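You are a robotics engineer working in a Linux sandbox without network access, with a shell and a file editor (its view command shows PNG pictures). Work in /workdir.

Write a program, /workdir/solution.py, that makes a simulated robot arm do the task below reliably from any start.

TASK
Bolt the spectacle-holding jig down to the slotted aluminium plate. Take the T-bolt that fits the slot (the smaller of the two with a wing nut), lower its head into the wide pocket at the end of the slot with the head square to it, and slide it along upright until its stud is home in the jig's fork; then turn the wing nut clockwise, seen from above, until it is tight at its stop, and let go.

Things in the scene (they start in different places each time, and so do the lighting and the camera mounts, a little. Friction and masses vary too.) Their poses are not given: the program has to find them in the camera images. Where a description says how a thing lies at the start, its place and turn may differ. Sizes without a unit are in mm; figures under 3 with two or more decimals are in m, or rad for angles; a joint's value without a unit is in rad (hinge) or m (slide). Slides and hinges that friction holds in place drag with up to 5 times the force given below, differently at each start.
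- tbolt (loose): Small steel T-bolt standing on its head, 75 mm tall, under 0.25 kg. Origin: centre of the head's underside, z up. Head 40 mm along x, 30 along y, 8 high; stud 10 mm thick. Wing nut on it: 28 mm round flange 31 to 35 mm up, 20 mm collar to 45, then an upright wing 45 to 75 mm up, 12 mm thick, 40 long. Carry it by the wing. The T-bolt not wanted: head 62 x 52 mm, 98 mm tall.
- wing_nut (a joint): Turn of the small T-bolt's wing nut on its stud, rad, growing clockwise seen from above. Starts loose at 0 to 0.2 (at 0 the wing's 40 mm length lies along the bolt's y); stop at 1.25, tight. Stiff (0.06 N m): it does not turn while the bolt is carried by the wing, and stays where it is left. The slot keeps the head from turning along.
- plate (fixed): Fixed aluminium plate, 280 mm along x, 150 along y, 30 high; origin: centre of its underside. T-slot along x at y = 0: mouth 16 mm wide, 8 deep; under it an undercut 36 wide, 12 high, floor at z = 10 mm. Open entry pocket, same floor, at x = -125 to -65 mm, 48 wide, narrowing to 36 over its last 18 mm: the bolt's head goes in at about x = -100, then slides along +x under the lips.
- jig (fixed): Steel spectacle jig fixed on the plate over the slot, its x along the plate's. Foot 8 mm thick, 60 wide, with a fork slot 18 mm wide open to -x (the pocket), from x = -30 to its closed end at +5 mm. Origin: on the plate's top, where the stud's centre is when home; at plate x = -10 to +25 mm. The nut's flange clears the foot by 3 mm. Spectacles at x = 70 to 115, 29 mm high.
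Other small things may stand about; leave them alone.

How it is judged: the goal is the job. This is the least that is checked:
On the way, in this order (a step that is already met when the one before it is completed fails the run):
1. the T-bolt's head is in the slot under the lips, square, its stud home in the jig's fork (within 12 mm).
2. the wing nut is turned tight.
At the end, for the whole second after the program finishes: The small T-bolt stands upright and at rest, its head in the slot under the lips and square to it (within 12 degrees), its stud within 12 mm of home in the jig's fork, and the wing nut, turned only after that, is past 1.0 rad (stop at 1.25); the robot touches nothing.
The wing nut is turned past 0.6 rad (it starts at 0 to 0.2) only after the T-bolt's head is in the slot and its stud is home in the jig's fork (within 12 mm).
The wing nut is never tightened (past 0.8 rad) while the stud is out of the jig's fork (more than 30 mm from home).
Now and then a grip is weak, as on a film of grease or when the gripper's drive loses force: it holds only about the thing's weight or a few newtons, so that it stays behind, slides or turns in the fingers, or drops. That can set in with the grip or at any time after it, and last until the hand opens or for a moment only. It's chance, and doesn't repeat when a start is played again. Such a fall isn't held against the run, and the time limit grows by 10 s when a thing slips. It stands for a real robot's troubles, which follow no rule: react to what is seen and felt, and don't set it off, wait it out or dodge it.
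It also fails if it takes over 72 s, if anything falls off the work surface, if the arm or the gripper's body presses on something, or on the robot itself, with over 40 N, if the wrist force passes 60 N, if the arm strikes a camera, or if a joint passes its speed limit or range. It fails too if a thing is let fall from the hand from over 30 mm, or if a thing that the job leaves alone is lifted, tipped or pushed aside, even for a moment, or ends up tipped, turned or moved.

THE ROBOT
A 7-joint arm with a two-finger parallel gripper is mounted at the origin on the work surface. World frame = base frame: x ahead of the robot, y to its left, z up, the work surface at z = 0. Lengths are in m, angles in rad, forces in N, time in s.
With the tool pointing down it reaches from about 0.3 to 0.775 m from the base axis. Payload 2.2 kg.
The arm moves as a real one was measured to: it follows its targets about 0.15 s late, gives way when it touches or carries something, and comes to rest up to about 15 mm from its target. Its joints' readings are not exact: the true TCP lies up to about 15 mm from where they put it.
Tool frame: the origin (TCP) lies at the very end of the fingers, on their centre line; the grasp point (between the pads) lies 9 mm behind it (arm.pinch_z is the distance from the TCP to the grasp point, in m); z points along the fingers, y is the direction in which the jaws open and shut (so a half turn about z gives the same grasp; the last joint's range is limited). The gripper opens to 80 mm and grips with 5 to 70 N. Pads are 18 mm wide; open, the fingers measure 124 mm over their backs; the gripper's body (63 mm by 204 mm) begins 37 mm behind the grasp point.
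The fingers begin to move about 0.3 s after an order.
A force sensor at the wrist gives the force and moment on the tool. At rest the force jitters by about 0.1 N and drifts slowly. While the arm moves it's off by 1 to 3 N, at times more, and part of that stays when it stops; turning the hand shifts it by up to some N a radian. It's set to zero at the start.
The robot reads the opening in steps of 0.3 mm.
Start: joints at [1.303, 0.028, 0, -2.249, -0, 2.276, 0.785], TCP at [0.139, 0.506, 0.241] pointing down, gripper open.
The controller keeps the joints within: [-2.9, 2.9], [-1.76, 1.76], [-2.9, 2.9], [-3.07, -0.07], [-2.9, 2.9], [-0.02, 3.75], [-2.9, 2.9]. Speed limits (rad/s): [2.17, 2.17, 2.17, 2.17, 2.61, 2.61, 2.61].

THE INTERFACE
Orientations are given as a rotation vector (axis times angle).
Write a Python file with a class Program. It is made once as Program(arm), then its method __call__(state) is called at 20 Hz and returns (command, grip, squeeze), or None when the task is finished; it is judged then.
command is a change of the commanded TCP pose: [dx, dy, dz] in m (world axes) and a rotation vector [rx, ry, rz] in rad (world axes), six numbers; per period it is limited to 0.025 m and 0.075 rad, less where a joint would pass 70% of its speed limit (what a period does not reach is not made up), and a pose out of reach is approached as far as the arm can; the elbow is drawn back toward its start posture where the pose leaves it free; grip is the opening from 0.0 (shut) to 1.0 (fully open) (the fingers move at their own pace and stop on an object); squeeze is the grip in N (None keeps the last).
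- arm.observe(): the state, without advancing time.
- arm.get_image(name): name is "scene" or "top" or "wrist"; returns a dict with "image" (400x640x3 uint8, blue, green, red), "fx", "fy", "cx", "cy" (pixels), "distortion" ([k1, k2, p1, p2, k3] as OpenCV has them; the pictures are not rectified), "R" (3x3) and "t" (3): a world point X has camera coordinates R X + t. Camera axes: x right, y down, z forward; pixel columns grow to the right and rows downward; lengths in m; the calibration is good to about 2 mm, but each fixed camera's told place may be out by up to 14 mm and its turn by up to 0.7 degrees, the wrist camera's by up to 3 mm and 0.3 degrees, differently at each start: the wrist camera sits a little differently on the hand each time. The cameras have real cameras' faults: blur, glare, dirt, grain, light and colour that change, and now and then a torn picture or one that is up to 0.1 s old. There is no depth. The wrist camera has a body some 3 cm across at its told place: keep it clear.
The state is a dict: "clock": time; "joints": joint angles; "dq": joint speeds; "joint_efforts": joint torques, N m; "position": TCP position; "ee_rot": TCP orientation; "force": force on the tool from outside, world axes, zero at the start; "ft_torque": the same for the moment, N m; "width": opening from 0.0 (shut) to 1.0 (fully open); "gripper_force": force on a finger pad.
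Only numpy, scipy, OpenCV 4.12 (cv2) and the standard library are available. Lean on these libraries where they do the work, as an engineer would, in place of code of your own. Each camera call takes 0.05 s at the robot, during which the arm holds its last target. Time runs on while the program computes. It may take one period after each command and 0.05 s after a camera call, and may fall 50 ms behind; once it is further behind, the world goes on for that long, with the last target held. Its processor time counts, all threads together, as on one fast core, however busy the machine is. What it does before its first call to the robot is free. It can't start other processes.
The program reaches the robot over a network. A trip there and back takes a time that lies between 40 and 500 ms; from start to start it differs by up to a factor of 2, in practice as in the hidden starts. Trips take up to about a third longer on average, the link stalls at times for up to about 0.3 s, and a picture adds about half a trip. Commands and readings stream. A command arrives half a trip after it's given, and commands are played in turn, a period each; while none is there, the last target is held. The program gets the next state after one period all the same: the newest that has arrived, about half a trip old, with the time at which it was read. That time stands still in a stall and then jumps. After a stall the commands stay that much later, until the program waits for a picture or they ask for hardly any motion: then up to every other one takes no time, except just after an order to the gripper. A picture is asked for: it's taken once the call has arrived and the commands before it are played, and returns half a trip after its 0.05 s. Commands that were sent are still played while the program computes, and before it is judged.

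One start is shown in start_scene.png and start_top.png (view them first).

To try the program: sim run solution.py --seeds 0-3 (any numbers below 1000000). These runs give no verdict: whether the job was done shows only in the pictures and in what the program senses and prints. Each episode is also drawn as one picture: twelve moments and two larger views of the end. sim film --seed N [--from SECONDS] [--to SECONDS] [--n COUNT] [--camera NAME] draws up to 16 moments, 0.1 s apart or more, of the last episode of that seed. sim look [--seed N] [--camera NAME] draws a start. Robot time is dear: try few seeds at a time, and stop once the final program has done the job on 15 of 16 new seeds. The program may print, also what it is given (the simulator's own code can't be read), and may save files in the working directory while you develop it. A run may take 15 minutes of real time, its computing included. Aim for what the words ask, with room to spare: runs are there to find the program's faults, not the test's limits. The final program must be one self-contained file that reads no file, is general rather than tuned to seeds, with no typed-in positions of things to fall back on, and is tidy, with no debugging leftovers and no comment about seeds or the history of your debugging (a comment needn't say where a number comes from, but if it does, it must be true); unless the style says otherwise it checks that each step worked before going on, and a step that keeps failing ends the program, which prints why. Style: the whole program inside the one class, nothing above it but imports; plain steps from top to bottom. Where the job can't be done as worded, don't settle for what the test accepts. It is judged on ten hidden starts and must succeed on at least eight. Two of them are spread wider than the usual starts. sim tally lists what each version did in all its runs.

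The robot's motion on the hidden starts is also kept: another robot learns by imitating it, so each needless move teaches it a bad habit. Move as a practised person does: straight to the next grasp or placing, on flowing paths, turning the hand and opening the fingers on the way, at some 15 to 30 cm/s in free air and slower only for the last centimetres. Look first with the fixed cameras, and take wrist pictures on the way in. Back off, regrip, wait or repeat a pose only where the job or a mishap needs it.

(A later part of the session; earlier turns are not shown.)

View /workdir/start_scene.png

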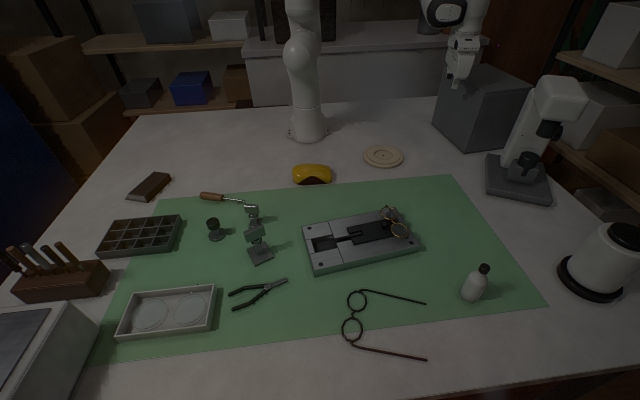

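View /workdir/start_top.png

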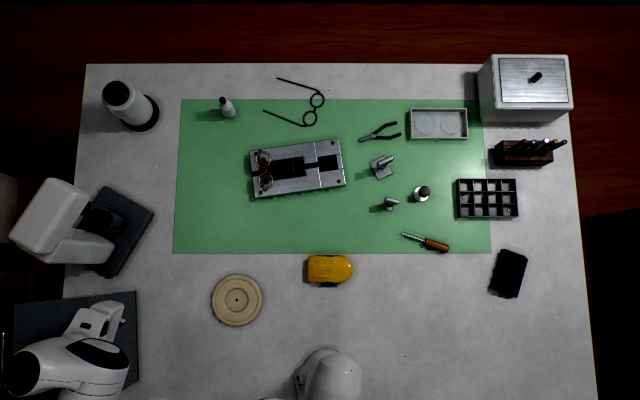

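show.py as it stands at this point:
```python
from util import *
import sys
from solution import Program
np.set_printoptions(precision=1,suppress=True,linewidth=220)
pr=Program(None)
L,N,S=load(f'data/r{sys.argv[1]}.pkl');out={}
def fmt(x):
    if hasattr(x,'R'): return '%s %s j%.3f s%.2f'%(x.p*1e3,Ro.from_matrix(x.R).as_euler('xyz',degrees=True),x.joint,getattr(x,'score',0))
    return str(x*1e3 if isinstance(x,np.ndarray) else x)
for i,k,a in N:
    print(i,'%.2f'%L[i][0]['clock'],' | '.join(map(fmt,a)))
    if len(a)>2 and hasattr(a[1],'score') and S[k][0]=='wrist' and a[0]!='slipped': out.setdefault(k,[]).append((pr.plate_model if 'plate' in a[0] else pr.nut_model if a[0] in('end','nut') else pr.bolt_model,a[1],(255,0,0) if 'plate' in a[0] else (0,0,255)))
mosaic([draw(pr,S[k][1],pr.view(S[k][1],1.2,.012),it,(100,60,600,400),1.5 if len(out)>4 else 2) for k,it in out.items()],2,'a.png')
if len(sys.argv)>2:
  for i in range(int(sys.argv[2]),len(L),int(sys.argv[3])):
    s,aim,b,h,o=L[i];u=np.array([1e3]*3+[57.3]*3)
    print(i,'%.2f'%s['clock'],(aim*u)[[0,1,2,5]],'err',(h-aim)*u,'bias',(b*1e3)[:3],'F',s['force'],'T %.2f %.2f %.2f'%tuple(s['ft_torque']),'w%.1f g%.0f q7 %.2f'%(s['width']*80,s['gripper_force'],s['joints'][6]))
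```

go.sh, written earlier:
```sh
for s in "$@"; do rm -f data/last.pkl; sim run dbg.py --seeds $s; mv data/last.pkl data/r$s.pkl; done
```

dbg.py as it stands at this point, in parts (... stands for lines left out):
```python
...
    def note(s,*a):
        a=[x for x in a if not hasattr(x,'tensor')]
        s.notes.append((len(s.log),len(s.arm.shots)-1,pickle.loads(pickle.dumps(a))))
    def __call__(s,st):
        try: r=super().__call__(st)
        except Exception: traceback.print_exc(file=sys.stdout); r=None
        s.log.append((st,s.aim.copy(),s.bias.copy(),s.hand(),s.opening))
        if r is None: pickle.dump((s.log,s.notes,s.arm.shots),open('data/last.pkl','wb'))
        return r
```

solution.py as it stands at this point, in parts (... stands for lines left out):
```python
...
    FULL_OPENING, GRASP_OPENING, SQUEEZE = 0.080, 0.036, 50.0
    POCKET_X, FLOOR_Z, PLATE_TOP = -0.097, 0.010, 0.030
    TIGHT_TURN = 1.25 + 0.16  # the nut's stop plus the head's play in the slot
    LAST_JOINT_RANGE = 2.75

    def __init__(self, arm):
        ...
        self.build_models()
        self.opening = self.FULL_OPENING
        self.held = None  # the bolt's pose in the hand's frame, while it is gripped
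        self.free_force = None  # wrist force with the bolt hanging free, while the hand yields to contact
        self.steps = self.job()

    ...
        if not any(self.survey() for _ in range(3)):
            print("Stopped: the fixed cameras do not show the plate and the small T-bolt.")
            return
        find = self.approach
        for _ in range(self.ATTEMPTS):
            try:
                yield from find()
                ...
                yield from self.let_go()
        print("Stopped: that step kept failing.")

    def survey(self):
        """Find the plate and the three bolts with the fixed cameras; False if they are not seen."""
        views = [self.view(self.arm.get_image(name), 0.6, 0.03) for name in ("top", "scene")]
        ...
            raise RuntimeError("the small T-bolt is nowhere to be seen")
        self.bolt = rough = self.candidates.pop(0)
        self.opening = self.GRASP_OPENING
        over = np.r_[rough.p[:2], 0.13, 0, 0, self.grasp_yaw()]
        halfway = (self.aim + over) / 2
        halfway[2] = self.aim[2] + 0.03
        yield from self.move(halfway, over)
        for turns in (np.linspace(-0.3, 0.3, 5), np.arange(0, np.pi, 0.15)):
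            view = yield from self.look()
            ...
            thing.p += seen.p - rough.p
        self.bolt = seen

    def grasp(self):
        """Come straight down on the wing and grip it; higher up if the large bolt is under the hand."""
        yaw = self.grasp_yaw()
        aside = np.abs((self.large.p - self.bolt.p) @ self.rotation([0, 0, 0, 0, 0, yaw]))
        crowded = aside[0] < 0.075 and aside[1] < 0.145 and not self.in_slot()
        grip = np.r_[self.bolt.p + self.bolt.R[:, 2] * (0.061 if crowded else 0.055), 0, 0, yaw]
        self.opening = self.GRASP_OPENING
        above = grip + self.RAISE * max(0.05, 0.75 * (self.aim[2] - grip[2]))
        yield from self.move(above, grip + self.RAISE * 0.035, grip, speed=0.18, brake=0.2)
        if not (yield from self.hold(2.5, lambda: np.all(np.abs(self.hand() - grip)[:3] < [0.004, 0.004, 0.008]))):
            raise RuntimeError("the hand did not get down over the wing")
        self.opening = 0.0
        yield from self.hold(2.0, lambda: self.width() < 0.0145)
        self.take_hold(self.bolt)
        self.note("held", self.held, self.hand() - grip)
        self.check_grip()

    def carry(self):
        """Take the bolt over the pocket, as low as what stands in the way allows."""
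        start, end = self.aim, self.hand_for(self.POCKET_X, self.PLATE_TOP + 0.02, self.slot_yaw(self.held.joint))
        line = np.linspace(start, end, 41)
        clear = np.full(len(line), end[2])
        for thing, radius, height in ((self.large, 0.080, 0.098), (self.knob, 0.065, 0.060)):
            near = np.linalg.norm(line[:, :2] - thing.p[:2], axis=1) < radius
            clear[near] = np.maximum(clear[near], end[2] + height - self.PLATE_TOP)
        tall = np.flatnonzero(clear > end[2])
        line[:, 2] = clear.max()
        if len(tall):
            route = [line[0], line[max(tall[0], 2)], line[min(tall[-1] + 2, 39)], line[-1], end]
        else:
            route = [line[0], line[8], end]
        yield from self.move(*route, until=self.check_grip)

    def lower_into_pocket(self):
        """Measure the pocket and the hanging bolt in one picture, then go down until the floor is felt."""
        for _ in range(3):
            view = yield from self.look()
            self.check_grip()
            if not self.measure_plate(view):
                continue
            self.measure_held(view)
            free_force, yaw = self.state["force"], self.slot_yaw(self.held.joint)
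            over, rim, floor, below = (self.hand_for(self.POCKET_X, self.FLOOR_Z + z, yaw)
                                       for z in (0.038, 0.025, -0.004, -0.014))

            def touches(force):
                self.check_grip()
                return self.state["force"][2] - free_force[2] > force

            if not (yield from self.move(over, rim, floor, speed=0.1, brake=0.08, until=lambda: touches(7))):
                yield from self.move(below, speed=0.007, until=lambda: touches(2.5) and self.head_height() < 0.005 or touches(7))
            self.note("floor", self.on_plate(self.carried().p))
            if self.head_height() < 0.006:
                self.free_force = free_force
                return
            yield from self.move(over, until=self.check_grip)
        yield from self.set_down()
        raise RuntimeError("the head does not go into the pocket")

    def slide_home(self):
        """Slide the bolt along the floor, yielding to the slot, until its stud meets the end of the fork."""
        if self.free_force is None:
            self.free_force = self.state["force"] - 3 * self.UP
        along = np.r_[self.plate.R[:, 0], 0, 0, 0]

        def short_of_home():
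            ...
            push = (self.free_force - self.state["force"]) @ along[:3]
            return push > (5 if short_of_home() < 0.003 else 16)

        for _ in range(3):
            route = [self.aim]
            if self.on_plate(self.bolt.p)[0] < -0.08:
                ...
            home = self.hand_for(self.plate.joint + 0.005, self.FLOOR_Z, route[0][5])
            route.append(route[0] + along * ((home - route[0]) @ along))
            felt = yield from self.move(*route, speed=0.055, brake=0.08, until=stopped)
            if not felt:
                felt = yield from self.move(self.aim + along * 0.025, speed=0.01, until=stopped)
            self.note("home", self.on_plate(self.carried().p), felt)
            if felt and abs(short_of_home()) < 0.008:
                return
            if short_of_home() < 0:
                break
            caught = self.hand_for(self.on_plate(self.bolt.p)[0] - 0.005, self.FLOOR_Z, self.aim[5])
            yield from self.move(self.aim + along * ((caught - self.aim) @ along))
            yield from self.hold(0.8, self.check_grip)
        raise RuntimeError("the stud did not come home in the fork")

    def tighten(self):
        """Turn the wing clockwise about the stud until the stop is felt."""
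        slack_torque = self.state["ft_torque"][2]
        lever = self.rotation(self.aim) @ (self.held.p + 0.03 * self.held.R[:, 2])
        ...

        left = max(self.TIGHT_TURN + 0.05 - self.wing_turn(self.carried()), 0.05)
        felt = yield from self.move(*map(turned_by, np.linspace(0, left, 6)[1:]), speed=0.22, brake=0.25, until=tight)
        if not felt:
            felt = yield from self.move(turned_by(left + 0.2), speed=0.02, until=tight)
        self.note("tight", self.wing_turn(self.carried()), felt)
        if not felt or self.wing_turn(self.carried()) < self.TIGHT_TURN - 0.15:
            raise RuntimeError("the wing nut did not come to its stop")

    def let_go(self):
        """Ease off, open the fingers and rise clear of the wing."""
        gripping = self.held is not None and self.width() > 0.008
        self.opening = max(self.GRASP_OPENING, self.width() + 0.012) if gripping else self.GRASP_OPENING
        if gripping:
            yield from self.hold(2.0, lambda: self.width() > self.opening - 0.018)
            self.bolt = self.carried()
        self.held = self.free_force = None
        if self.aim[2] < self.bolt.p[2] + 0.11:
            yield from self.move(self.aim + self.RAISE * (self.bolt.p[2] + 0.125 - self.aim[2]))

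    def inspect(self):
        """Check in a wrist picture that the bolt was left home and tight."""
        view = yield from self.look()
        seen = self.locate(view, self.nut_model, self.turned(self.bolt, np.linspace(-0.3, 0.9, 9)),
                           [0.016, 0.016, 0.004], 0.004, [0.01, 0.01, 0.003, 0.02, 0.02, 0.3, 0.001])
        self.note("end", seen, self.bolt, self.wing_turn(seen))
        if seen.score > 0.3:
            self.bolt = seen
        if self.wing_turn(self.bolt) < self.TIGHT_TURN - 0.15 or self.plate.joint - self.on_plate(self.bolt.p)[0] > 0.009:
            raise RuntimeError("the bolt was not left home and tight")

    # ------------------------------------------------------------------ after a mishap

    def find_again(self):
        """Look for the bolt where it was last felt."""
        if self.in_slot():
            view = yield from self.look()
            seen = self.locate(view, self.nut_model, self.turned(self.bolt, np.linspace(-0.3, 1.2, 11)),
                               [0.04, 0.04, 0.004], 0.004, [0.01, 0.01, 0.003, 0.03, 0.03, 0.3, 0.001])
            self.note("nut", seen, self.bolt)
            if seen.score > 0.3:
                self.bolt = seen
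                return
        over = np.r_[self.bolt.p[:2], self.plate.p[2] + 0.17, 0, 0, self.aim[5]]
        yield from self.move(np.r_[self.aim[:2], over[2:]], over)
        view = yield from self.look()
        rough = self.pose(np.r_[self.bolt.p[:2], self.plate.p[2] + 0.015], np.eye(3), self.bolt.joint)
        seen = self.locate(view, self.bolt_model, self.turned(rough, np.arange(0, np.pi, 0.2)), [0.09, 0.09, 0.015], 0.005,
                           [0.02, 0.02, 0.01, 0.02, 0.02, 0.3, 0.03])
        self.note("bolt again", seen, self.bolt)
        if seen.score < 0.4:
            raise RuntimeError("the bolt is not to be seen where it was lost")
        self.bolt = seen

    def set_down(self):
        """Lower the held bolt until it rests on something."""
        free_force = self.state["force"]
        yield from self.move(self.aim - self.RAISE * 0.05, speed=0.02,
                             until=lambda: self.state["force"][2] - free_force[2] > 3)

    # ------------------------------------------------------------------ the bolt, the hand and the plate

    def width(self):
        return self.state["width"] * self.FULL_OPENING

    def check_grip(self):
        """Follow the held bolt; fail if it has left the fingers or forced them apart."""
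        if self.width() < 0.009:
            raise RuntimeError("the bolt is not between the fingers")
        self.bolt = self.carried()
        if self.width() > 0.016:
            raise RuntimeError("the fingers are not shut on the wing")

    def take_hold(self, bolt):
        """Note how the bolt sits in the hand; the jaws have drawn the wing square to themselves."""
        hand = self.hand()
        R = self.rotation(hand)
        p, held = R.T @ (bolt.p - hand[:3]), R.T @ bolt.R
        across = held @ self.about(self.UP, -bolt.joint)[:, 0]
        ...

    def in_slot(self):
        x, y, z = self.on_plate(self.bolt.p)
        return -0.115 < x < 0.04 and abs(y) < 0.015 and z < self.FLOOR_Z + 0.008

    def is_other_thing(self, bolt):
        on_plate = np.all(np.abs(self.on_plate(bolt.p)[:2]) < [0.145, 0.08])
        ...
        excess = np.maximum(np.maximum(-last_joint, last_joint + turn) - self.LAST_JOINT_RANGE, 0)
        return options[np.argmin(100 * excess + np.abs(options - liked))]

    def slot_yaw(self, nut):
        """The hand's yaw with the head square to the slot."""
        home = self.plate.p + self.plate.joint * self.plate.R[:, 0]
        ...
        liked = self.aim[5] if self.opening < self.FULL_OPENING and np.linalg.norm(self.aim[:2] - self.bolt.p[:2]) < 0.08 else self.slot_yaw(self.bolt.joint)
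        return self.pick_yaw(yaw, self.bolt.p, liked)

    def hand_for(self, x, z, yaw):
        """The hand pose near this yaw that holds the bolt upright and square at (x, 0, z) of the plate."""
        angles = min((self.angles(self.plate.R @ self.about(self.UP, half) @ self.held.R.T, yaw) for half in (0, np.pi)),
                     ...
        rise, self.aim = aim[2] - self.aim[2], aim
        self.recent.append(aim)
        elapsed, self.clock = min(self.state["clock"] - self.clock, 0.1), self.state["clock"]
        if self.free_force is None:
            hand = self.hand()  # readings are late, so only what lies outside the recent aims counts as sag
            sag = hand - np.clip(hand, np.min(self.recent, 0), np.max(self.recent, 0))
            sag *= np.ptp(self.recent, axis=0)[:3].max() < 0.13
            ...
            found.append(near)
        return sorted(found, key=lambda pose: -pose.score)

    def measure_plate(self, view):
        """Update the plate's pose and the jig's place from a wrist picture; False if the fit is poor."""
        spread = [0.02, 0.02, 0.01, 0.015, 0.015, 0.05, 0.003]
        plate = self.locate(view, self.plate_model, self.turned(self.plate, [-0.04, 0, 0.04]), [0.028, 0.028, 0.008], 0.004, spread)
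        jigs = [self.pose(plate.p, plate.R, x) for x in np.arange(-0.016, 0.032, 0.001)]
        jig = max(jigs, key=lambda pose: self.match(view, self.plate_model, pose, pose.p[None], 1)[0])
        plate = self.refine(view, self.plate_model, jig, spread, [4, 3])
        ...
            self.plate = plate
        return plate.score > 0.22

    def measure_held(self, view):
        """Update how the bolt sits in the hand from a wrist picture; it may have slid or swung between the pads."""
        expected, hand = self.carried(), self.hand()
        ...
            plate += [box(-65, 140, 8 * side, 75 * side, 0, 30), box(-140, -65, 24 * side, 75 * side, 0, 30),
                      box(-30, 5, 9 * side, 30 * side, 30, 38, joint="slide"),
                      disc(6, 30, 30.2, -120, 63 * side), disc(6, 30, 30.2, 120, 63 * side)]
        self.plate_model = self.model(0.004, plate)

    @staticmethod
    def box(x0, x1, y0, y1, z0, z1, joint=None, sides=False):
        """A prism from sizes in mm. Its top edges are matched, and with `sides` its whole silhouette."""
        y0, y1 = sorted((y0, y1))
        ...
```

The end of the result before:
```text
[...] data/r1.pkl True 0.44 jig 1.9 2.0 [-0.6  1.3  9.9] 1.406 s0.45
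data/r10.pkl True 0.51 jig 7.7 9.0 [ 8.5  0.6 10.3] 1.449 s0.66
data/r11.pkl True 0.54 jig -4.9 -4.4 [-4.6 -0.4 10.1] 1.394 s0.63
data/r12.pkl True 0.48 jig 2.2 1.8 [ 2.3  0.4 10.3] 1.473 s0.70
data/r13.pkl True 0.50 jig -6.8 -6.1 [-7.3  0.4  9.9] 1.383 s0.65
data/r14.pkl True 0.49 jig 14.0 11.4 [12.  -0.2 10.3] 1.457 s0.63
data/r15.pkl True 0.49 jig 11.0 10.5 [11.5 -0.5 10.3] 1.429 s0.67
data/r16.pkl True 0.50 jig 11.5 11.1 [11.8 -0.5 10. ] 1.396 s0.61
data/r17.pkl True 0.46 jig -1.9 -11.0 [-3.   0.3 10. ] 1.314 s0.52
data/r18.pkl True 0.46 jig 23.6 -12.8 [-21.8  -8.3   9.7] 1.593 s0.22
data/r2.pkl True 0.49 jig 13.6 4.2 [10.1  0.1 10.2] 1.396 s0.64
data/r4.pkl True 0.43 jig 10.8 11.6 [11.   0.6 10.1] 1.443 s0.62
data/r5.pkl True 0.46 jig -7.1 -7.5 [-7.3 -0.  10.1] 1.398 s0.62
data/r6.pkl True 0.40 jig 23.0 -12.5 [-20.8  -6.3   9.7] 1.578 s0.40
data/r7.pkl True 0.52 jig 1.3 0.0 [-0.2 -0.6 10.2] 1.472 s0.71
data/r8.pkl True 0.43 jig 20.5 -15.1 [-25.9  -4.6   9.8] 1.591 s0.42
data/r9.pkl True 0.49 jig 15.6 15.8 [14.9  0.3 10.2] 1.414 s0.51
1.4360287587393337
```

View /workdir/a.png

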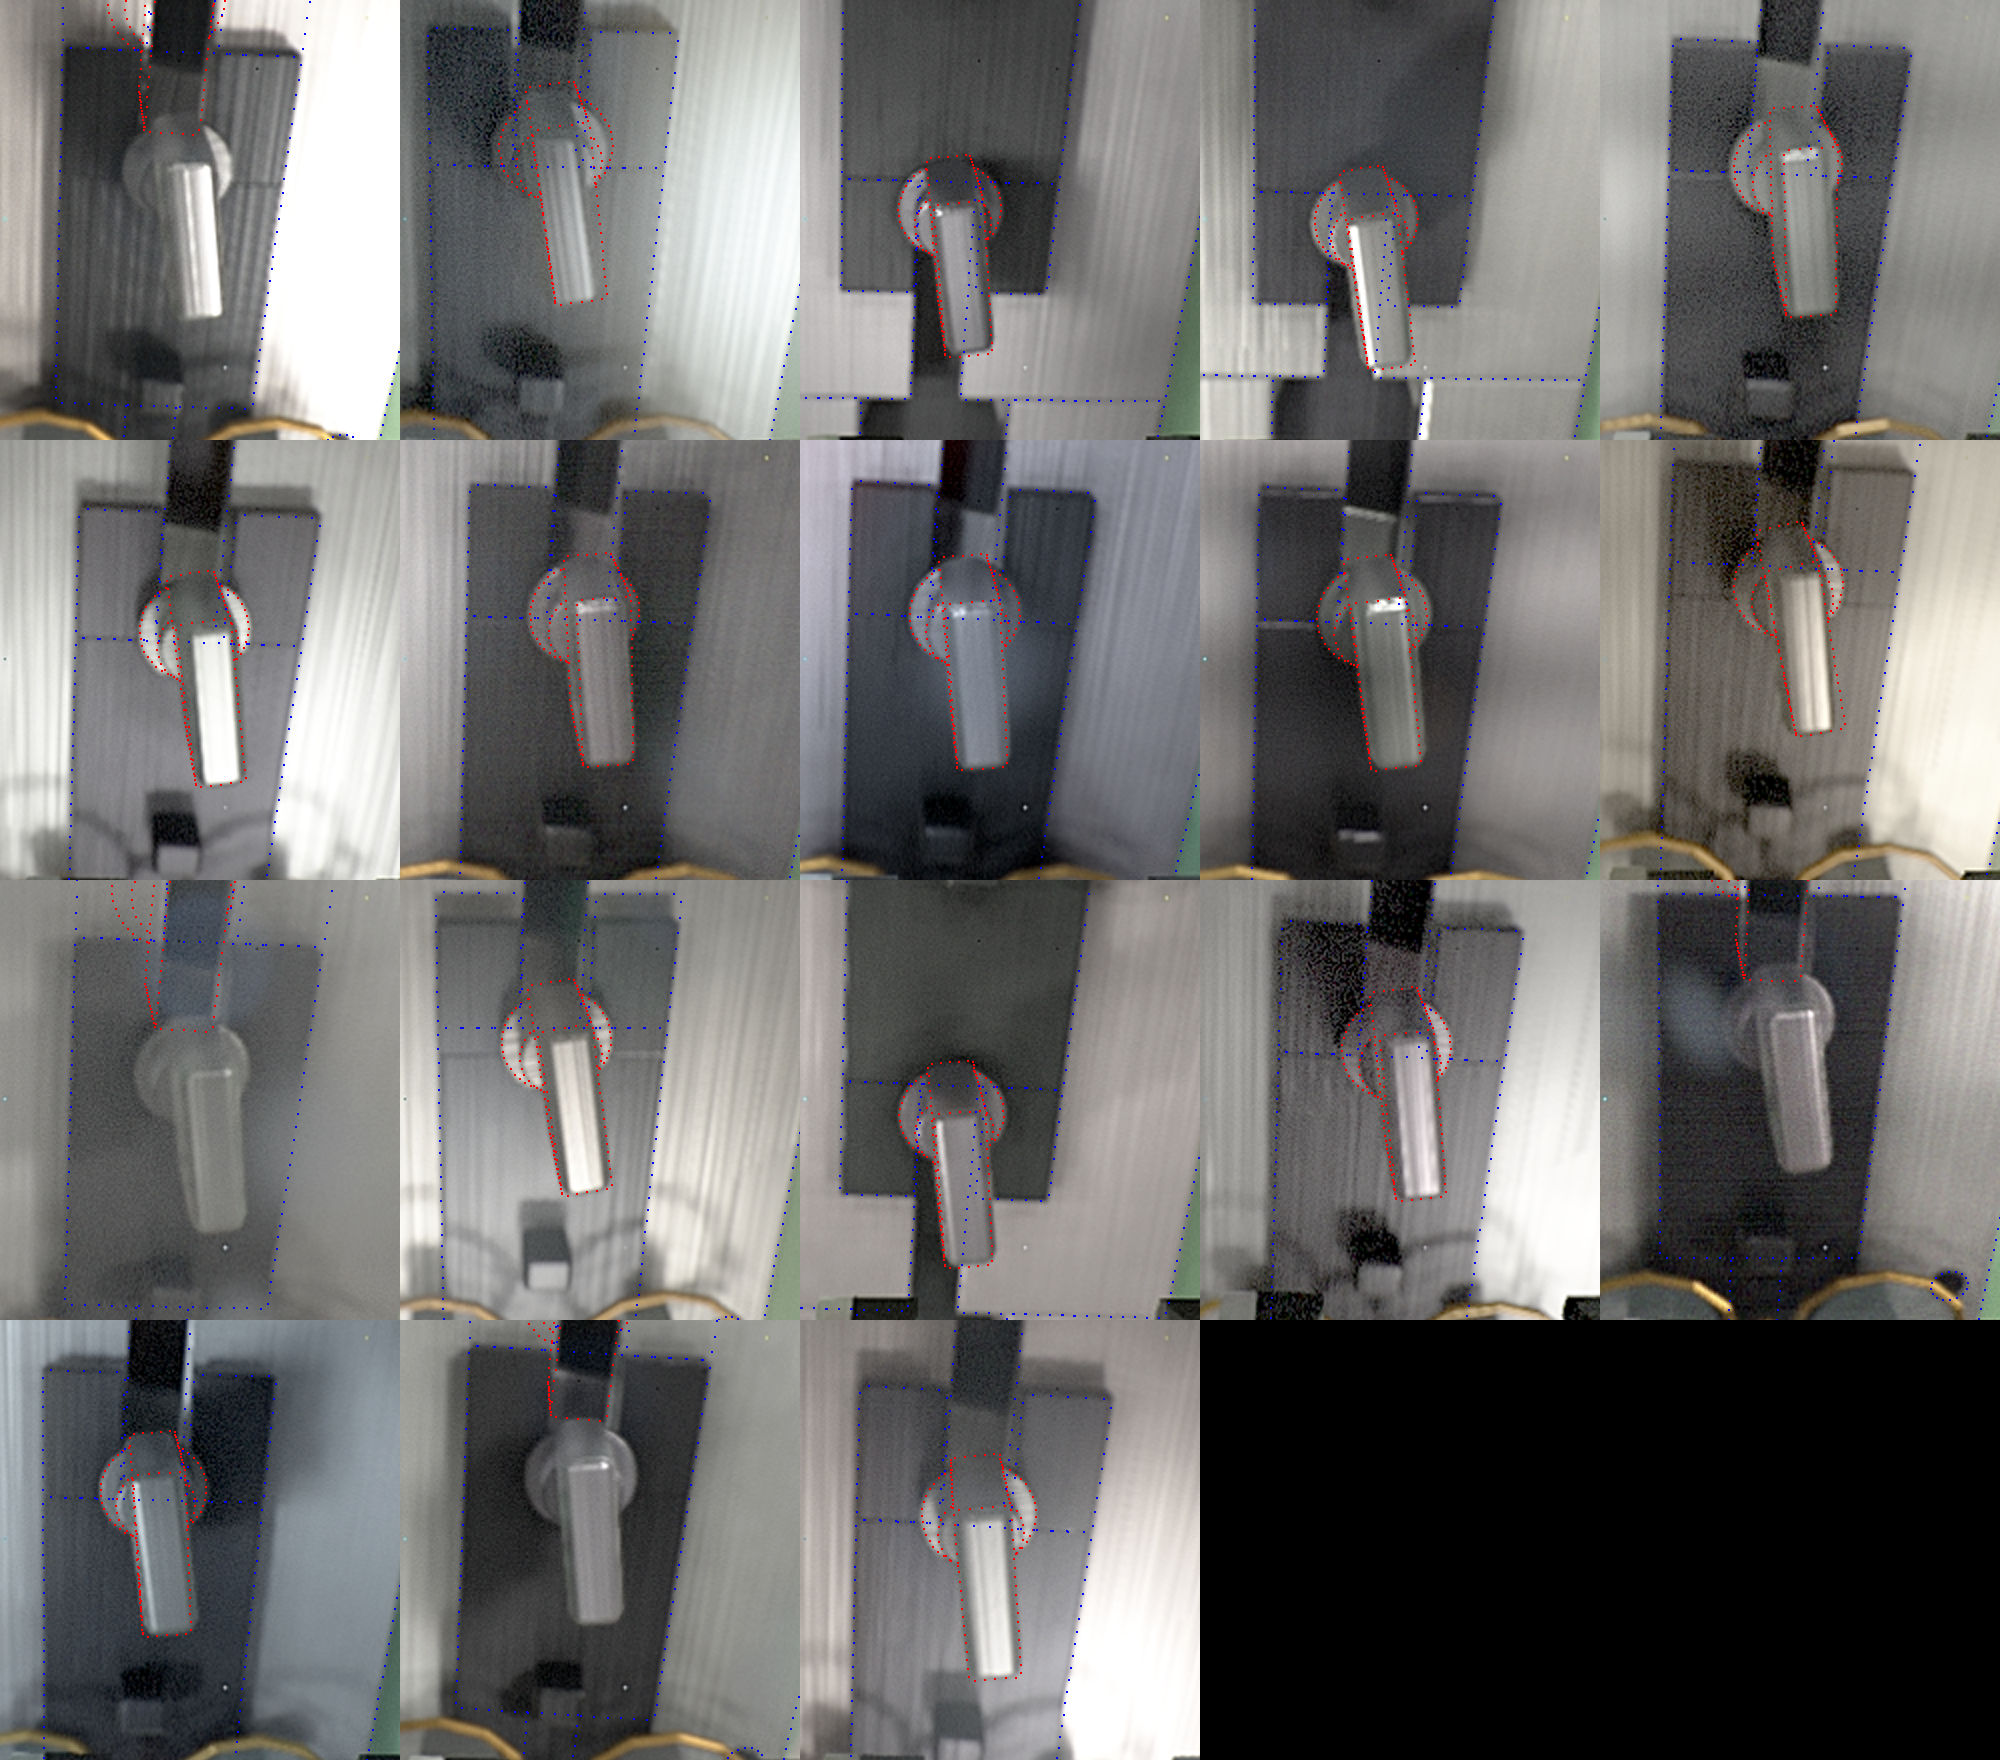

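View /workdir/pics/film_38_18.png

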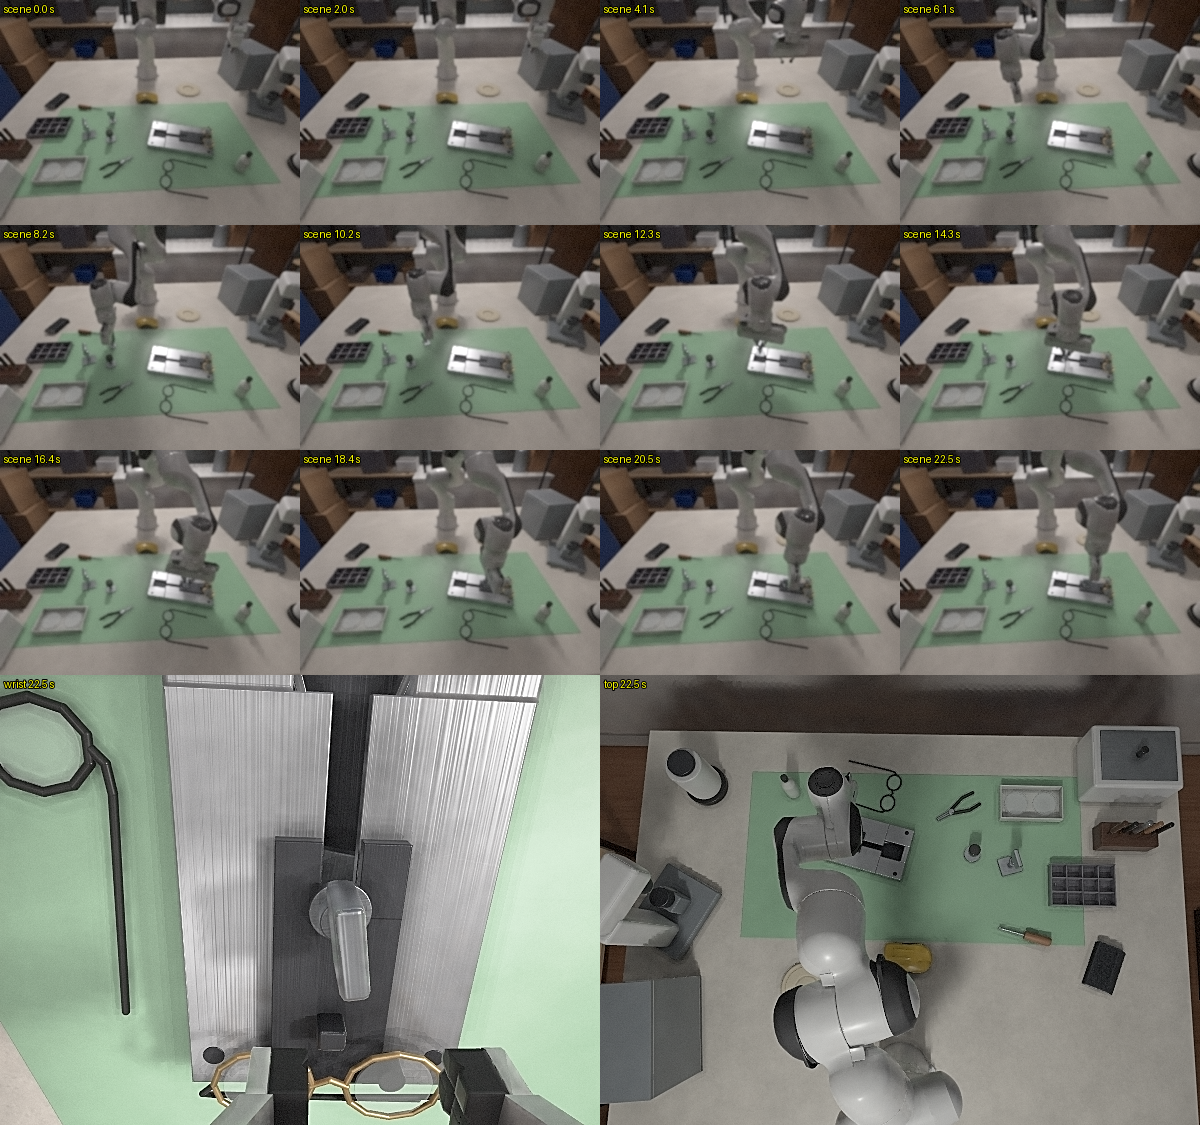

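```bash
cd /workdir; python3 - <<'E'
s=open('solution.py').read()
def rep(a,b):
    global s
    assert a in s,a
    s=s.replace(a,b)
def between(a,b,new):
    global s
    i=s.index(a);j=s.index(b,i);s=s[:i]+new+s[j:]
rep("LAST_JOINT_RANGE = 2.75","LAST_JOINT_RANGE = 2.65")
rep("        self.free_force = None  # wrist","        self.lifted = False\n        self.free_force = None  # wrist")
between("        find = self.approach\n","    def survey",'''        self.touched = False
        for _ in range(self.ATTEMPTS):
            try:
                yield from self.find_again() if self.touched else self.approach()
                if self.bolt.R[2, 2] < 0.7:
                    yield from self.stand_up()
                    yield from self.find_again()
                yield from self.grasp()
                if not self.in_slot():
                    yield from self.carry()
                    yield from self.lower_into_pocket()
                yield from self.slide_home()
                yield from self.tighten()
                yield from self.let_go()
                yield from self.inspect()
                print("Done: the T-bolt is home and tight.")
                return
            except RuntimeError as error:
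                trouble = error
                print(f"{self.state['clock']:.1f} s: {trouble}.")
            yield from self.let_go()
        print(f"Stopped after {self.ATTEMPTS} attempts: {trouble}.")

''')
rep("        self.touched = False\n","")
rep("        self.lifted = False\n","        self.touched = self.lifted = False\n")
rep("over = np.r_[rough.p[:2], 0.13, 0, 0, self.grasp_yaw()]","over = np.r_[rough.p[:2], 0.13, 0, 0, self.grasp_yaw(self.slot_yaw(rough.joint, 0.0))]")
rep("        halfway[2] = self.aim[2] + 0.03\n","        halfway[2] = self.aim[2] + 0.02\n")
between("    def grasp(self)","    def lower_into_pocket",'''    def grasp(self):
        """Come down along the bolt's axis and grip the wing; higher up if the large bolt is under the hand."""
        yaw = self.grasp_yaw(self.aim[5])
        axis = self.bolt.R[:, 2] if self.bolt.R[2, 2] < 0.99 else self.UP
        aside = np.abs((self.large.p - self.bolt.p) @ self.about(self.UP, yaw))
        crowded = aside[0] < 0.075 and aside[1] < 0.145 and not self.in_slot()
        lean = Rotation.align_vectors([axis], [self.UP])[0].as_rotvec()[:2]
        grip = np.r_[self.bolt.p + axis * (0.061 if crowded else 0.055), lean, yaw]
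        back = np.r_[axis, 0, 0, 0]
        self.opening = self.GRASP_OPENING
        yield from self.move(grip + back * max(0.05, 0.75 * (self.aim[2] - grip[2])), grip + back * 0.035, grip,
                             speed=0.18, brake=0.2)
        if not (yield from self.hold(2.5, lambda: np.all(np.abs(self.hand() - grip)[:3] < [0.0045, 0.0045, 0.01]))):
            raise RuntimeError("the hand did not get down over the wing")
        bare_force = self.state["force"]
        yield from self.shut()
        self.take_hold(self.bolt)
        self.note("held", self.held, self.hand() - grip)
        self.check_grip()
        if self.in_slot():
            self.free_force = bare_force - 3 * self.UP

    def shut(self):
        """Shut the fingers; if they bear only weakly, open them a little and shut them again."""
        self.touched = True
        for _ in range(3):
            self.opening = 0.0
            if (yield from self.hold(2.0, lambda: self.state["gripper_force"] > self.SQUEEZE / 2)) or self.width() < 0.009:
                return
            self.opening = self.width() + 0.012
            yield from self.hold(1.5, lambda: self.width() > self.opening - 0.006)
        raise RuntimeError("the fingers do not grip")

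    def carry(self):
        """Take the bolt over the pocket, as low as what stands in the way allows."""
        self.lifted = True
        end = self.hand_for(self.POCKET_X, self.PLATE_TOP + 0.02, self.slot_yaw(self.held.joint, self.aim[5]))
        line = np.linspace(self.aim, end, 41)
        clear = np.full(len(line), max(end[2], self.aim[2] + 0.02))
        in_the_way = np.zeros(len(line), bool)
        for thing, radius, height in ((self.large, 0.080, 0.098), (self.knob, 0.065, 0.060)):
            near = np.linalg.norm(line[:, :2] - thing.p[:2], axis=1) < radius
            clear[near] = np.maximum(clear[near], end[2] + height - self.PLATE_TOP)
            in_the_way |= near
        line[:, 2] = clear.max()
        if in_the_way.any():
            first, last = np.flatnonzero(in_the_way)[[0, -1]]
            route = [line[0], line[np.clip(first, 2, 10)], line[min(last + 2, 39)], line[-1], end]
        else:
            route = [line[0], line[6], end]
        yield from self.move(*route, until=self.check_grip)

''')
rep("self.slot_yaw(self.held.joint)","self.slot_yaw(self.held.joint, self.aim[5])")
rep("            if not self.measure_plate(view):\n","            if not self.measure_plate(view, np.arange(-0.013, 0.028, 0.001)):\n")
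rep("                self.free_force = free_force\n","                self.lifted, self.free_force = False, free_force\n")
rep("        yield from self.set_down()\n        raise","        raise")
rep('''        if self.free_force is None:
            self.free_force = self.state["force"] - 3 * self.UP
''','')
rep("        for _ in range(3):\n            route = [self.aim]","        for attempt in range(3):\n            route = [self.aim]")
between("            if not felt:\n                felt = yield from self.move(self.aim + along * 0.025","        raise RuntimeError(\"the stud did not",'''            if not felt:
                felt = yield from self.move(self.aim + along * (0.04 - self.plate.joint), speed=0.01, until=stopped)
            self.note("home", self.on_plate(self.carried().p), felt)
            if not felt:
                break
            stop = self.on_plate(self.bolt.p)[0]
            if short_of_home() < -0.008 or (attempt > 0 and stop > -0.012):
                self.plate.joint = stop  # this far along, only the fork's end can stop the stud
            if short_of_home() < 0.008:
                return
            eased = self.hand_for(stop - 0.005, self.FLOOR_Z, self.aim[5])
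            yield from self.move(self.aim + along * ((eased - self.aim) @ along))
            yield from self.hold(0.8, self.check_grip)
''')
between("    def let_go","    # ------------------------------------------------------------------ the bolt, the hand",'''    def let_go(self):
        """Open the fingers, with the bolt resting on something, and draw back clear of the wing."""
        if self.held is not None and self.width() > 0.009:
            if self.lifted:
                yield from self.set_down()
            self.opening = self.GRASP_OPENING if self.width() < 0.016 else 0.06
            yield from self.hold(2.0, lambda: self.width() > self.opening - 0.018 and self.state["gripper_force"] < 1)
            self.bolt = self.carried()
        self.opening = max(self.opening, self.GRASP_OPENING)
        self.held = self.free_force = None
        self.lifted = False
        if self.aim[2] < self.plate.p[2] + 0.12:
            back = np.r_[-self.rotation(self.aim)[:, 2], 0, 0, 0]
            clear = self.aim + back * 0.03
            yield from self.move(clear, clear + self.RAISE * max(self.plate.p[2] + 0.135 - clear[2], 0.01))

    def inspect(self):
        """Check in a wrist picture that the bolt was left home and tight."""
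        self.measure_nut((yield from self.look()), 0.016)
        self.note("end", self.bolt, self.on_plate(self.bolt.p), self.wing_turn(self.bolt))
        if self.wing_turn(self.bolt) < self.TIGHT_TURN - 0.2 or self.plate.joint - self.on_plate(self.bolt.p)[0] > 0.009:
            raise RuntimeError("the bolt was not left home and tight")

    # ------------------------------------------------------------------ after a mishap

    def find_again(self):
        """Look for the bolt round where it was last felt: in the slot, standing, leaning or lying."""
        if self.in_slot() and self.measure_nut((yield from self.look()), 0.04):
            return
        table, lost = self.plate.p[2], self.bolt.p + 0.04 * self.bolt.R[:, 2]
        over = np.r_[lost[:2], table + 0.19, 0, 0, self.pick_yaw(self.aim[5], lost, self.aim[5])]
        yield from self.move(np.r_[self.aim[:2], over[2], self.aim[3:]], over)
        view = yield from self.look()
        x, y, _ = np.eye(3)
        rests = [(np.eye(3), 0.0), (self.about(y, 1.76), 0.021), (self.about(x, 1.46), 0.015)]
        near_plate = np.all(np.abs(self.on_plate(lost)[:2]) < [0.22, 0.15])
        levels = [table, table + self.PLATE_TOP] if near_plate else [table]
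        poses = [(R, level + height) for level in levels for R, height in rests]
        if near_plate:  # with one edge of its head in the pocket
            poses += [(self.about(axis, 0.45), table + 0.02) for axis in (x, y)]
        fits = []
        for R, height in poses:
            turns = [self.about(self.UP, angle) @ R for angle in np.arange(0, 2 * np.pi, 0.2)]
            turns = [self.pose(np.r_[lost[:2] - 0.04 * turn[:2, 2], height], turn, self.bolt.joint) for turn in turns]
            fits.append(self.locate(view, self.bolt_model, turns, [0.1, 0.1, 0], 0.005, [0.01, 0.01, 0.005, 0.1, 0.1, 0.2, 0.02]))
        seen = max(fits, key=lambda fit: fit.score)
        self.note("bolt again", seen, self.bolt, np.array([f.score / 10 for f in fits]))
        if near_plate and np.linalg.norm(self.on_plate(lost)[:2] - [self.POCKET_X, 0]) < 0.1:
            last, self.bolt = self.bolt, self.pose(self.plate.p + self.POCKET_X * self.plate.R[:, 0], self.plate.R, self.bolt.joint)
            if self.measure_nut(view, 0.016) and self.bolt.score > seen.score + 0.05:
                return
            self.bolt = last
        if seen.score < 0.4:
            raise RuntimeError("the bolt is not to be seen where it was lost")
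        self.bolt = seen

    def stand_up(self):
        raise RuntimeError("the bolt lies on its side")
        yield

    def set_down(self):
        """Lower the held bolt until it rests on something."""
        yield from self.hold(0.5)
        free_force = self.state["force"]
        yield from self.move(self.aim - self.RAISE * (self.carried().p[2] - self.plate.p[2] + 0.01), speed=0.025,
                             until=lambda: self.state["force"][2] - free_force[2] > 3.5)

''')
rep('''        return -0.115 < x < 0.04 and abs(y) < 0.015 and z < self.FLOOR_Z + 0.008
''','''        square = x > -0.075 or abs(self.wing_turn(self.bolt) - self.bolt.joint) < 0.3
        return -0.115 < x < 0.04 and abs(y) < 0.012 and z < self.FLOOR_Z + 0.007 and square
''')
between("    def slot_yaw","    def hand_for",'''    def slot_yaw(self, nut, liked):
        """The hand's yaw with the head square to the slot."""
        return self.pick_yaw(self.heading(self.plate) + np.pi / 2 - nut, self.plate.p, liked, self.TIGHT_TURN + 0.05 - nut)

    def grasp_yaw(self, liked):
        """The hand's yaw with the jaws square to the wing."""
        turn = self.TIGHT_TURN + 0.05 - self.wing_turn(self.bolt) if self.in_slot() else 0.0
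        return self.pick_yaw(self.heading(self.bolt) + np.pi / 2 - self.bolt.joint, self.bolt.p, liked, turn)

''')
rep("def measure_plate(self, view):","def measure_plate(self, view, jig_places):")
rep("for x in np.arange(-0.016, 0.032, 0.001)]","for x in jig_places]")
rep("0.015, 0.015, 0.05, 0.003]","0.015, 0.015, 0.05, 0.0005]")
rep("    def measure_held",'''    def measure_nut(self, view, span):
        """Update the pose of the bolt in the slot, where only its nut shows; False if the fit is poor."""
        x = self.on_plate(self.bolt.p)[0]
        self.measure_plate(view, [self.plate.joint])
        upright = self.pose(self.plate.p + self.plate.R @ [x, 0, self.FLOOR_Z], self.plate.R, self.bolt.joint)
        seen = self.locate(view, self.nut_model, self.turned(upright, np.arange(0, np.pi, 0.12)), [span, span, 0], 0.004,
                           [0.005, 0.005, 0.001, 0.02, 0.02, 0.2, 1e-4])
        self.note("nut", seen, self.bolt)
        good = seen.score > 0.42 and abs(self.on_plate(seen.p)[1]) < 0.012
        if good:
            self.bolt = seen
        return good

    def measure_held''')
rep('''        self.plate_model = self.model(0.004, plate)
''','''        self.plate_model = self.model(0.004, plate)
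        x, y = self.plate_model.edges[:, :2].T
        self.plate_model.edges = self.plate_model.edges[~(np.isclose(x, 0.005) & (np.abs(y) > 0.009))]  # the foot is one piece
''')
open('solution.py','w').write(s)

d=open('dbg.py').read()
d=d.replace('''    def __call__(s,st):
        try: r=super().__call__(st)
''','''    def __call__(s,st):
        if not hasattr(s,'fault'):
            s.fault=open('fault.txt').read().split() if os.path.exists('fault.txt') else None; s.k=None; s.over=False
        if s.fault and s.fault[0]=='drop' and s.k is not None and 0<=s.k-int(s.fault[2])<30 and st['width']>0.148:
            st=dict(st,width=0.1475,gripper_force=50.)
        try:
            r=super().__call__(st)
            if s.fault and r is not None and not s.over:
                g=s.steps.gi_yieldfrom
                if s.k is None and g is not None and g.__name__==s.fault[1]: s.k=0
                if s.k is not None:
                    s.k+=1;j=s.k-int(s.fault[2])
                    if s.fault[0]=='drop' and 0<=j<5: r=(r[0],0.2,r[2])
                    if s.fault[0]=='weak' and j>=0:
                        if r[1]>0: s.over=True
                        else: r=(r[0],r[1],5)
''')
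open('dbg.py','w').write(d)
E
cat > f.sh <<'E'
# seed kind step delay
echo "$2 $3 $4" > fault.txt; sh go.sh $1 | grep -v -e '1 run' -e printed; rm fault.txt; python3 show.py $1 | grep -v -e survey -e slipped; cp a.png a$1.png
E
sh f.sh 20 drop carry 12; sh f.sh 21 weak tighten 0;  sh f.sh 22 drop lower_into_pocket 1
```

```text
seed 20: ran (17.9 s, 2.96 s of it while the program computed)
  peaks (forces smoothed over 0.04 s; joint_speed as a share of its limit): {'wrist_N': 3.48, 'joint_speed': 0.32}
    10.5 s: the bolt is not between the fingers.
    12.1 s: the bolt is not to be seen where it was lost.
    13.4 s: the bolt is not to be seen where it was lost.
    14.7 s: the bolt is not to be seen where it was lost.
    15.9 s: the bolt is not to be seen where it was lost.
    Stopped after 5 attempts: the bolt is not to be seen where it was lost.
seed 20 drawn, picture: /workdir/pics/film_39_20.png
90 6.12 bolt | [ 589.7 -302.7    3.4] [-0.3  0.9 64.1] j0.111 s0.72 | [ 595. -302.    0.] [ 0.   0.  67.5] j0.100 s0.49
132 8.91 held | [-2.4  0.  60.5] [179.2  -0.1 -96.4] j0.111 s0.00 | [ 2.5 -1.4 -0.5  2.3  8.   3. ]
186 11.60 bolt again | [ 533.1 -191.8   24.8] [ 85.    2.6 -43.8] j0.114 s0.39 | [ 578.6 -276.   117.7] [-1.6 -0.3 65.6] j0.111 s0.00 | [34.4 32.6 39.3]
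191 12.96 bolt again | [ 532.8 -192.4   23.1] [ 84.8  -0.8 -43.2] j0.110 s0.39 | [ 578.6 -276.   117.7] [-1.6 -0.3 65.6] j0.111 s0.00 | [37.9 28.6 38.5]
196 14.18 bolt again | [ 530.2 -191.2   22.2] [ 84.5   3.7 -43.4] j0.113 s0.37 | [ 578.6 -276.   117.7] [-1.6 -0.3 65.6] j0.111 s0.00 | [34.6 23.7 36.8]
201 15.38 bolt again | [ 531.2 -192.4   25.7] [ 84.6   4.6 -43.2] j0.114 s0.39 | [ 578.6 -276.   117.7] [-1.6 -0.3 65.6] j0.111 s0.00 | [27.5 32.5 38.5]
seed 21: ran (28.34 s, 1.43 s of it while the program computed)
  peaks (forces smoothed over 0.04 s; joint_speed as a share of its limit): {'wrist_N': 14.32, 'joint_speed': 0.67}
    17.0 s: the fingers are not shut on the wing.
    Done: the T-bolt is home and tight.
seed 21 drawn, picture: /workdir/pics/film_40_21.png
78 5.47 bolt | [ 442.2 -289.1    2. ] [-0.1 -0.4 28.3] j0.112 s0.69 | [ 444. -282.    0.] [ 0.   0.  22.5] j0.100 s0.43
119 7.98 held | [ 1.2 -1.9 53.3] [179.5  -0.1  83.6] j0.112 s0.00 | [ 2.  -0.8 -1.7  9.1 -2.4 14.1]
171 10.57 plate | [601.3 108.6   5.8] [-0.2  0.4 75. ] j0.012 s0.47 | [598. 113.   2.] [-0.  -0.  75.6] j0.010 s0.00
171 10.57 inhand | [573.8  24.3  50.9] [ 0.1 -0.  74.7] j0.106 s0.47 | [573.5  23.1  50. ] [ 0.1 -0.2 74.4] j0.112 s0.00
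208 13.01 floor | [-96.6  -0.3   6.9]
266 15.91 home | [13.  -1.2  8.3] | True
325 18.87 plate | [601.2 109.1   7. ] [-0.5  0.2 75. ] j0.012 s0.56 | [601.3 108.6   5.8] [-0.2  0.4 75. ] j0.012 s0.47
325 18.87 nut | [603.3 122.1  17. ] [  -0.7    0.5 -149.6] j0.106 s0.57 | [604.2 124.4  12.2] [-1.7  0.2 23.6] j0.106 s0.00
369 21.59 held | [ 0.5 -0.8 60. ] [179.2  -0.1 -96.1] j0.106 s0.00 | [  1.3   0.1   5.   -3.5   5.7 -14.9]
391 22.68 home | [13.6  1.2 10.2] | True
435 24.89 tight | 1.465913616505827 | True
466 26.44 plate | [601.4 108.8   6.8] [-0.8  0.6 74.9] j0.012 s0.36 | [601.2 109.1   7. ] [-0.5  0.2 75. ] j0.012 s0.56
466 26.44 nut | [604.8 121.8  16.8] [  -0.6    1.6 -179.1] j0.106 s0.59 | [604.7 125.   17.7] [ -0.4   0.1 174.6] j0.106 s0.00
466 26.44 end | [604.8 121.8  16.8] [  -0.6    1.6 -179.1] j0.106 s0.59 | [13.3 -0.  10.1] | 1.3973957096461909
seed 22: ran (40.63 s, 7.0 s of it while the program computed)
  peaks (forces smoothed over 0.04 s; joint_speed as a share of its limit): {'wrist_N': 3.07, 'joint_speed': 0.7}
    13.8 s: the bolt is not between the fingers.
    23.1 s: the bolt is not between the fingers.
    25.6 s: the bolt lies on its side.
    28.6 s: the bolt lies on its side.
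    38.2 s: the bolt is not between the fingers.
    Stopped after 5 attempts: the bolt is not between the fingers.
seed 22 drawn, picture: /workdir/pics/film_41_22.png
85 6.34 bolt | [ 595.7 -336.     1.7] [ -0.2   0.3 138.3] j0.027 s0.71 | [ 590. -323.    0.] [  0.    0.  146.2] j0.100 s0.50
130 9.45 held | [-0.5 -3.  54.2] [179.5  -0.  -91.5] j0.027 s0.00 | [ 3.  -1.8 -0.9  2.5  9.4  6.8]
185 12.18 plate | [515.8  -6.5   2.7] [ 0.2  0.3 93.9] j0.007 s0.53 | [513.3 -11.5   1.7] [-0.  -0.  94.8] j0.007 s0.00
185 12.18 inhand | [ 517.3 -110.6   50.2] [ 0.4 -0.1 94.7] j0.024 s0.44 | [ 518.7 -106.8   48.8] [ 0.2  0.1 94.6] j0.027 s0.00
234 15.41 bolt again | [511.9 -88.4  16.9] [ 3.7 26.1  1.6] j0.021 s0.49 | [519.8 -99.8  45.7] [ 0.3  0.3 93.8] j0.024 s0.00 | [26.2 45.6 31.9 36.7 43.6 25.5 37.1 49. ]
234 15.41 plate | [514.5  -8.5   0.7] [ 1.3  0.3 93.9] j0.007 s0.71 | [515.8  -6.5   2.7] [ 0.2  0.3 93.9] j0.007 s0.53
234 15.41 nut | [ 526.4 -105.6   11.2] [   1.7    0.7 -175.8] j0.024 s0.40 | [ 522.4 -103.3    3.2] [ 0.2  0.3 93.9] j0.024 s0.00
346 23.12 held | [ 2.2 -0.3 54.6] [-179.2    0.    88.8] j0.021 s0.00 | [ -0.   -1.4  -0.5 -14.4  -2.8  10.1]
384 25.02 bolt again | [556.1 -14.6  37.3] [170.7  79.7  -5.4] j0.020 s0.47 | [511.9 -88.4  16.9] [ 3.7 26.1  1.6] j0.021 s0.49 | [44.3 47.4 27.1 36.8 40.6 40.3 35.4 34.4]
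384 25.02 plate | [516.9  -9.6   3.3] [ 0.  -0.2 94.4] j0.007 s0.52 | [514.5  -8.5   0.7] [ 1.3  0.3 93.9] j0.007 s0.71
384 25.02 nut | [529.9 -86.6  12.8] [   0.4   -1.6 -176.9] j0.021 s0.40 | [ 521.1 -105.3    1.2] [ 1.3  0.3 93.9] j0.021 s0.00
403 28.00 bolt again | [437.4 -25.2  48.6] [100.6  -4.4  93.3] j0.018 s0.44 | [556.1 -14.6  37.3] [170.7  79.7  -5.4] j0.020 s0.47 | [39.2 41.3 32.8 31.5 39.7 44.2 42.1 26.2]
403 28.00 plate | [516.8  -8.8   3.8] [-0.4  0.3 94.4] j0.007 s0.55 | [516.9  -9.6   3.3] [ 0.  -0.2 94.4] j0.007 s0.52
403 28.00 nut | [515.8 -94.8  14.4] [ -0.9   0.5 -84.2] j0.020 s0.36 | [ 524.3 -106.3    2.9] [ 0.  -0.2 94.4] j0.020 s0.00
418 30.63 bolt again | [535.2 -18.8  17.8] [  11.1   23.9 -172.9] j0.009 s0.55 | [437.4 -25.2  48.6] [100.6  -4.4  93.3] j0.018 s0.44 | [31.2 41.7 26.5 35.5 34.2 36.5 31.3 55.2]
418 30.63 plate | [516.6  -8.7   4. ] [-0.1  0.4 94.6] j0.006 s0.56 | [516.8  -8.8   3.8] [-0.4  0.3 94.4] j0.007 s0.55
418 30.63 nut | [510.7 -96.2  14.6] [-0.3  0.3 96. ] j0.018 s0.32 | [ 524.2 -105.6    4.4] [-0.4  0.3 94.4] j0.018 s0.00
529 38.21 held | [ 0.1 -0.9 53.9] [180.   -0.  -90.5] j0.009 s0.00 | [ 1.3 -0.1 -0.6 -0.2 -0.2 -6.6]
```

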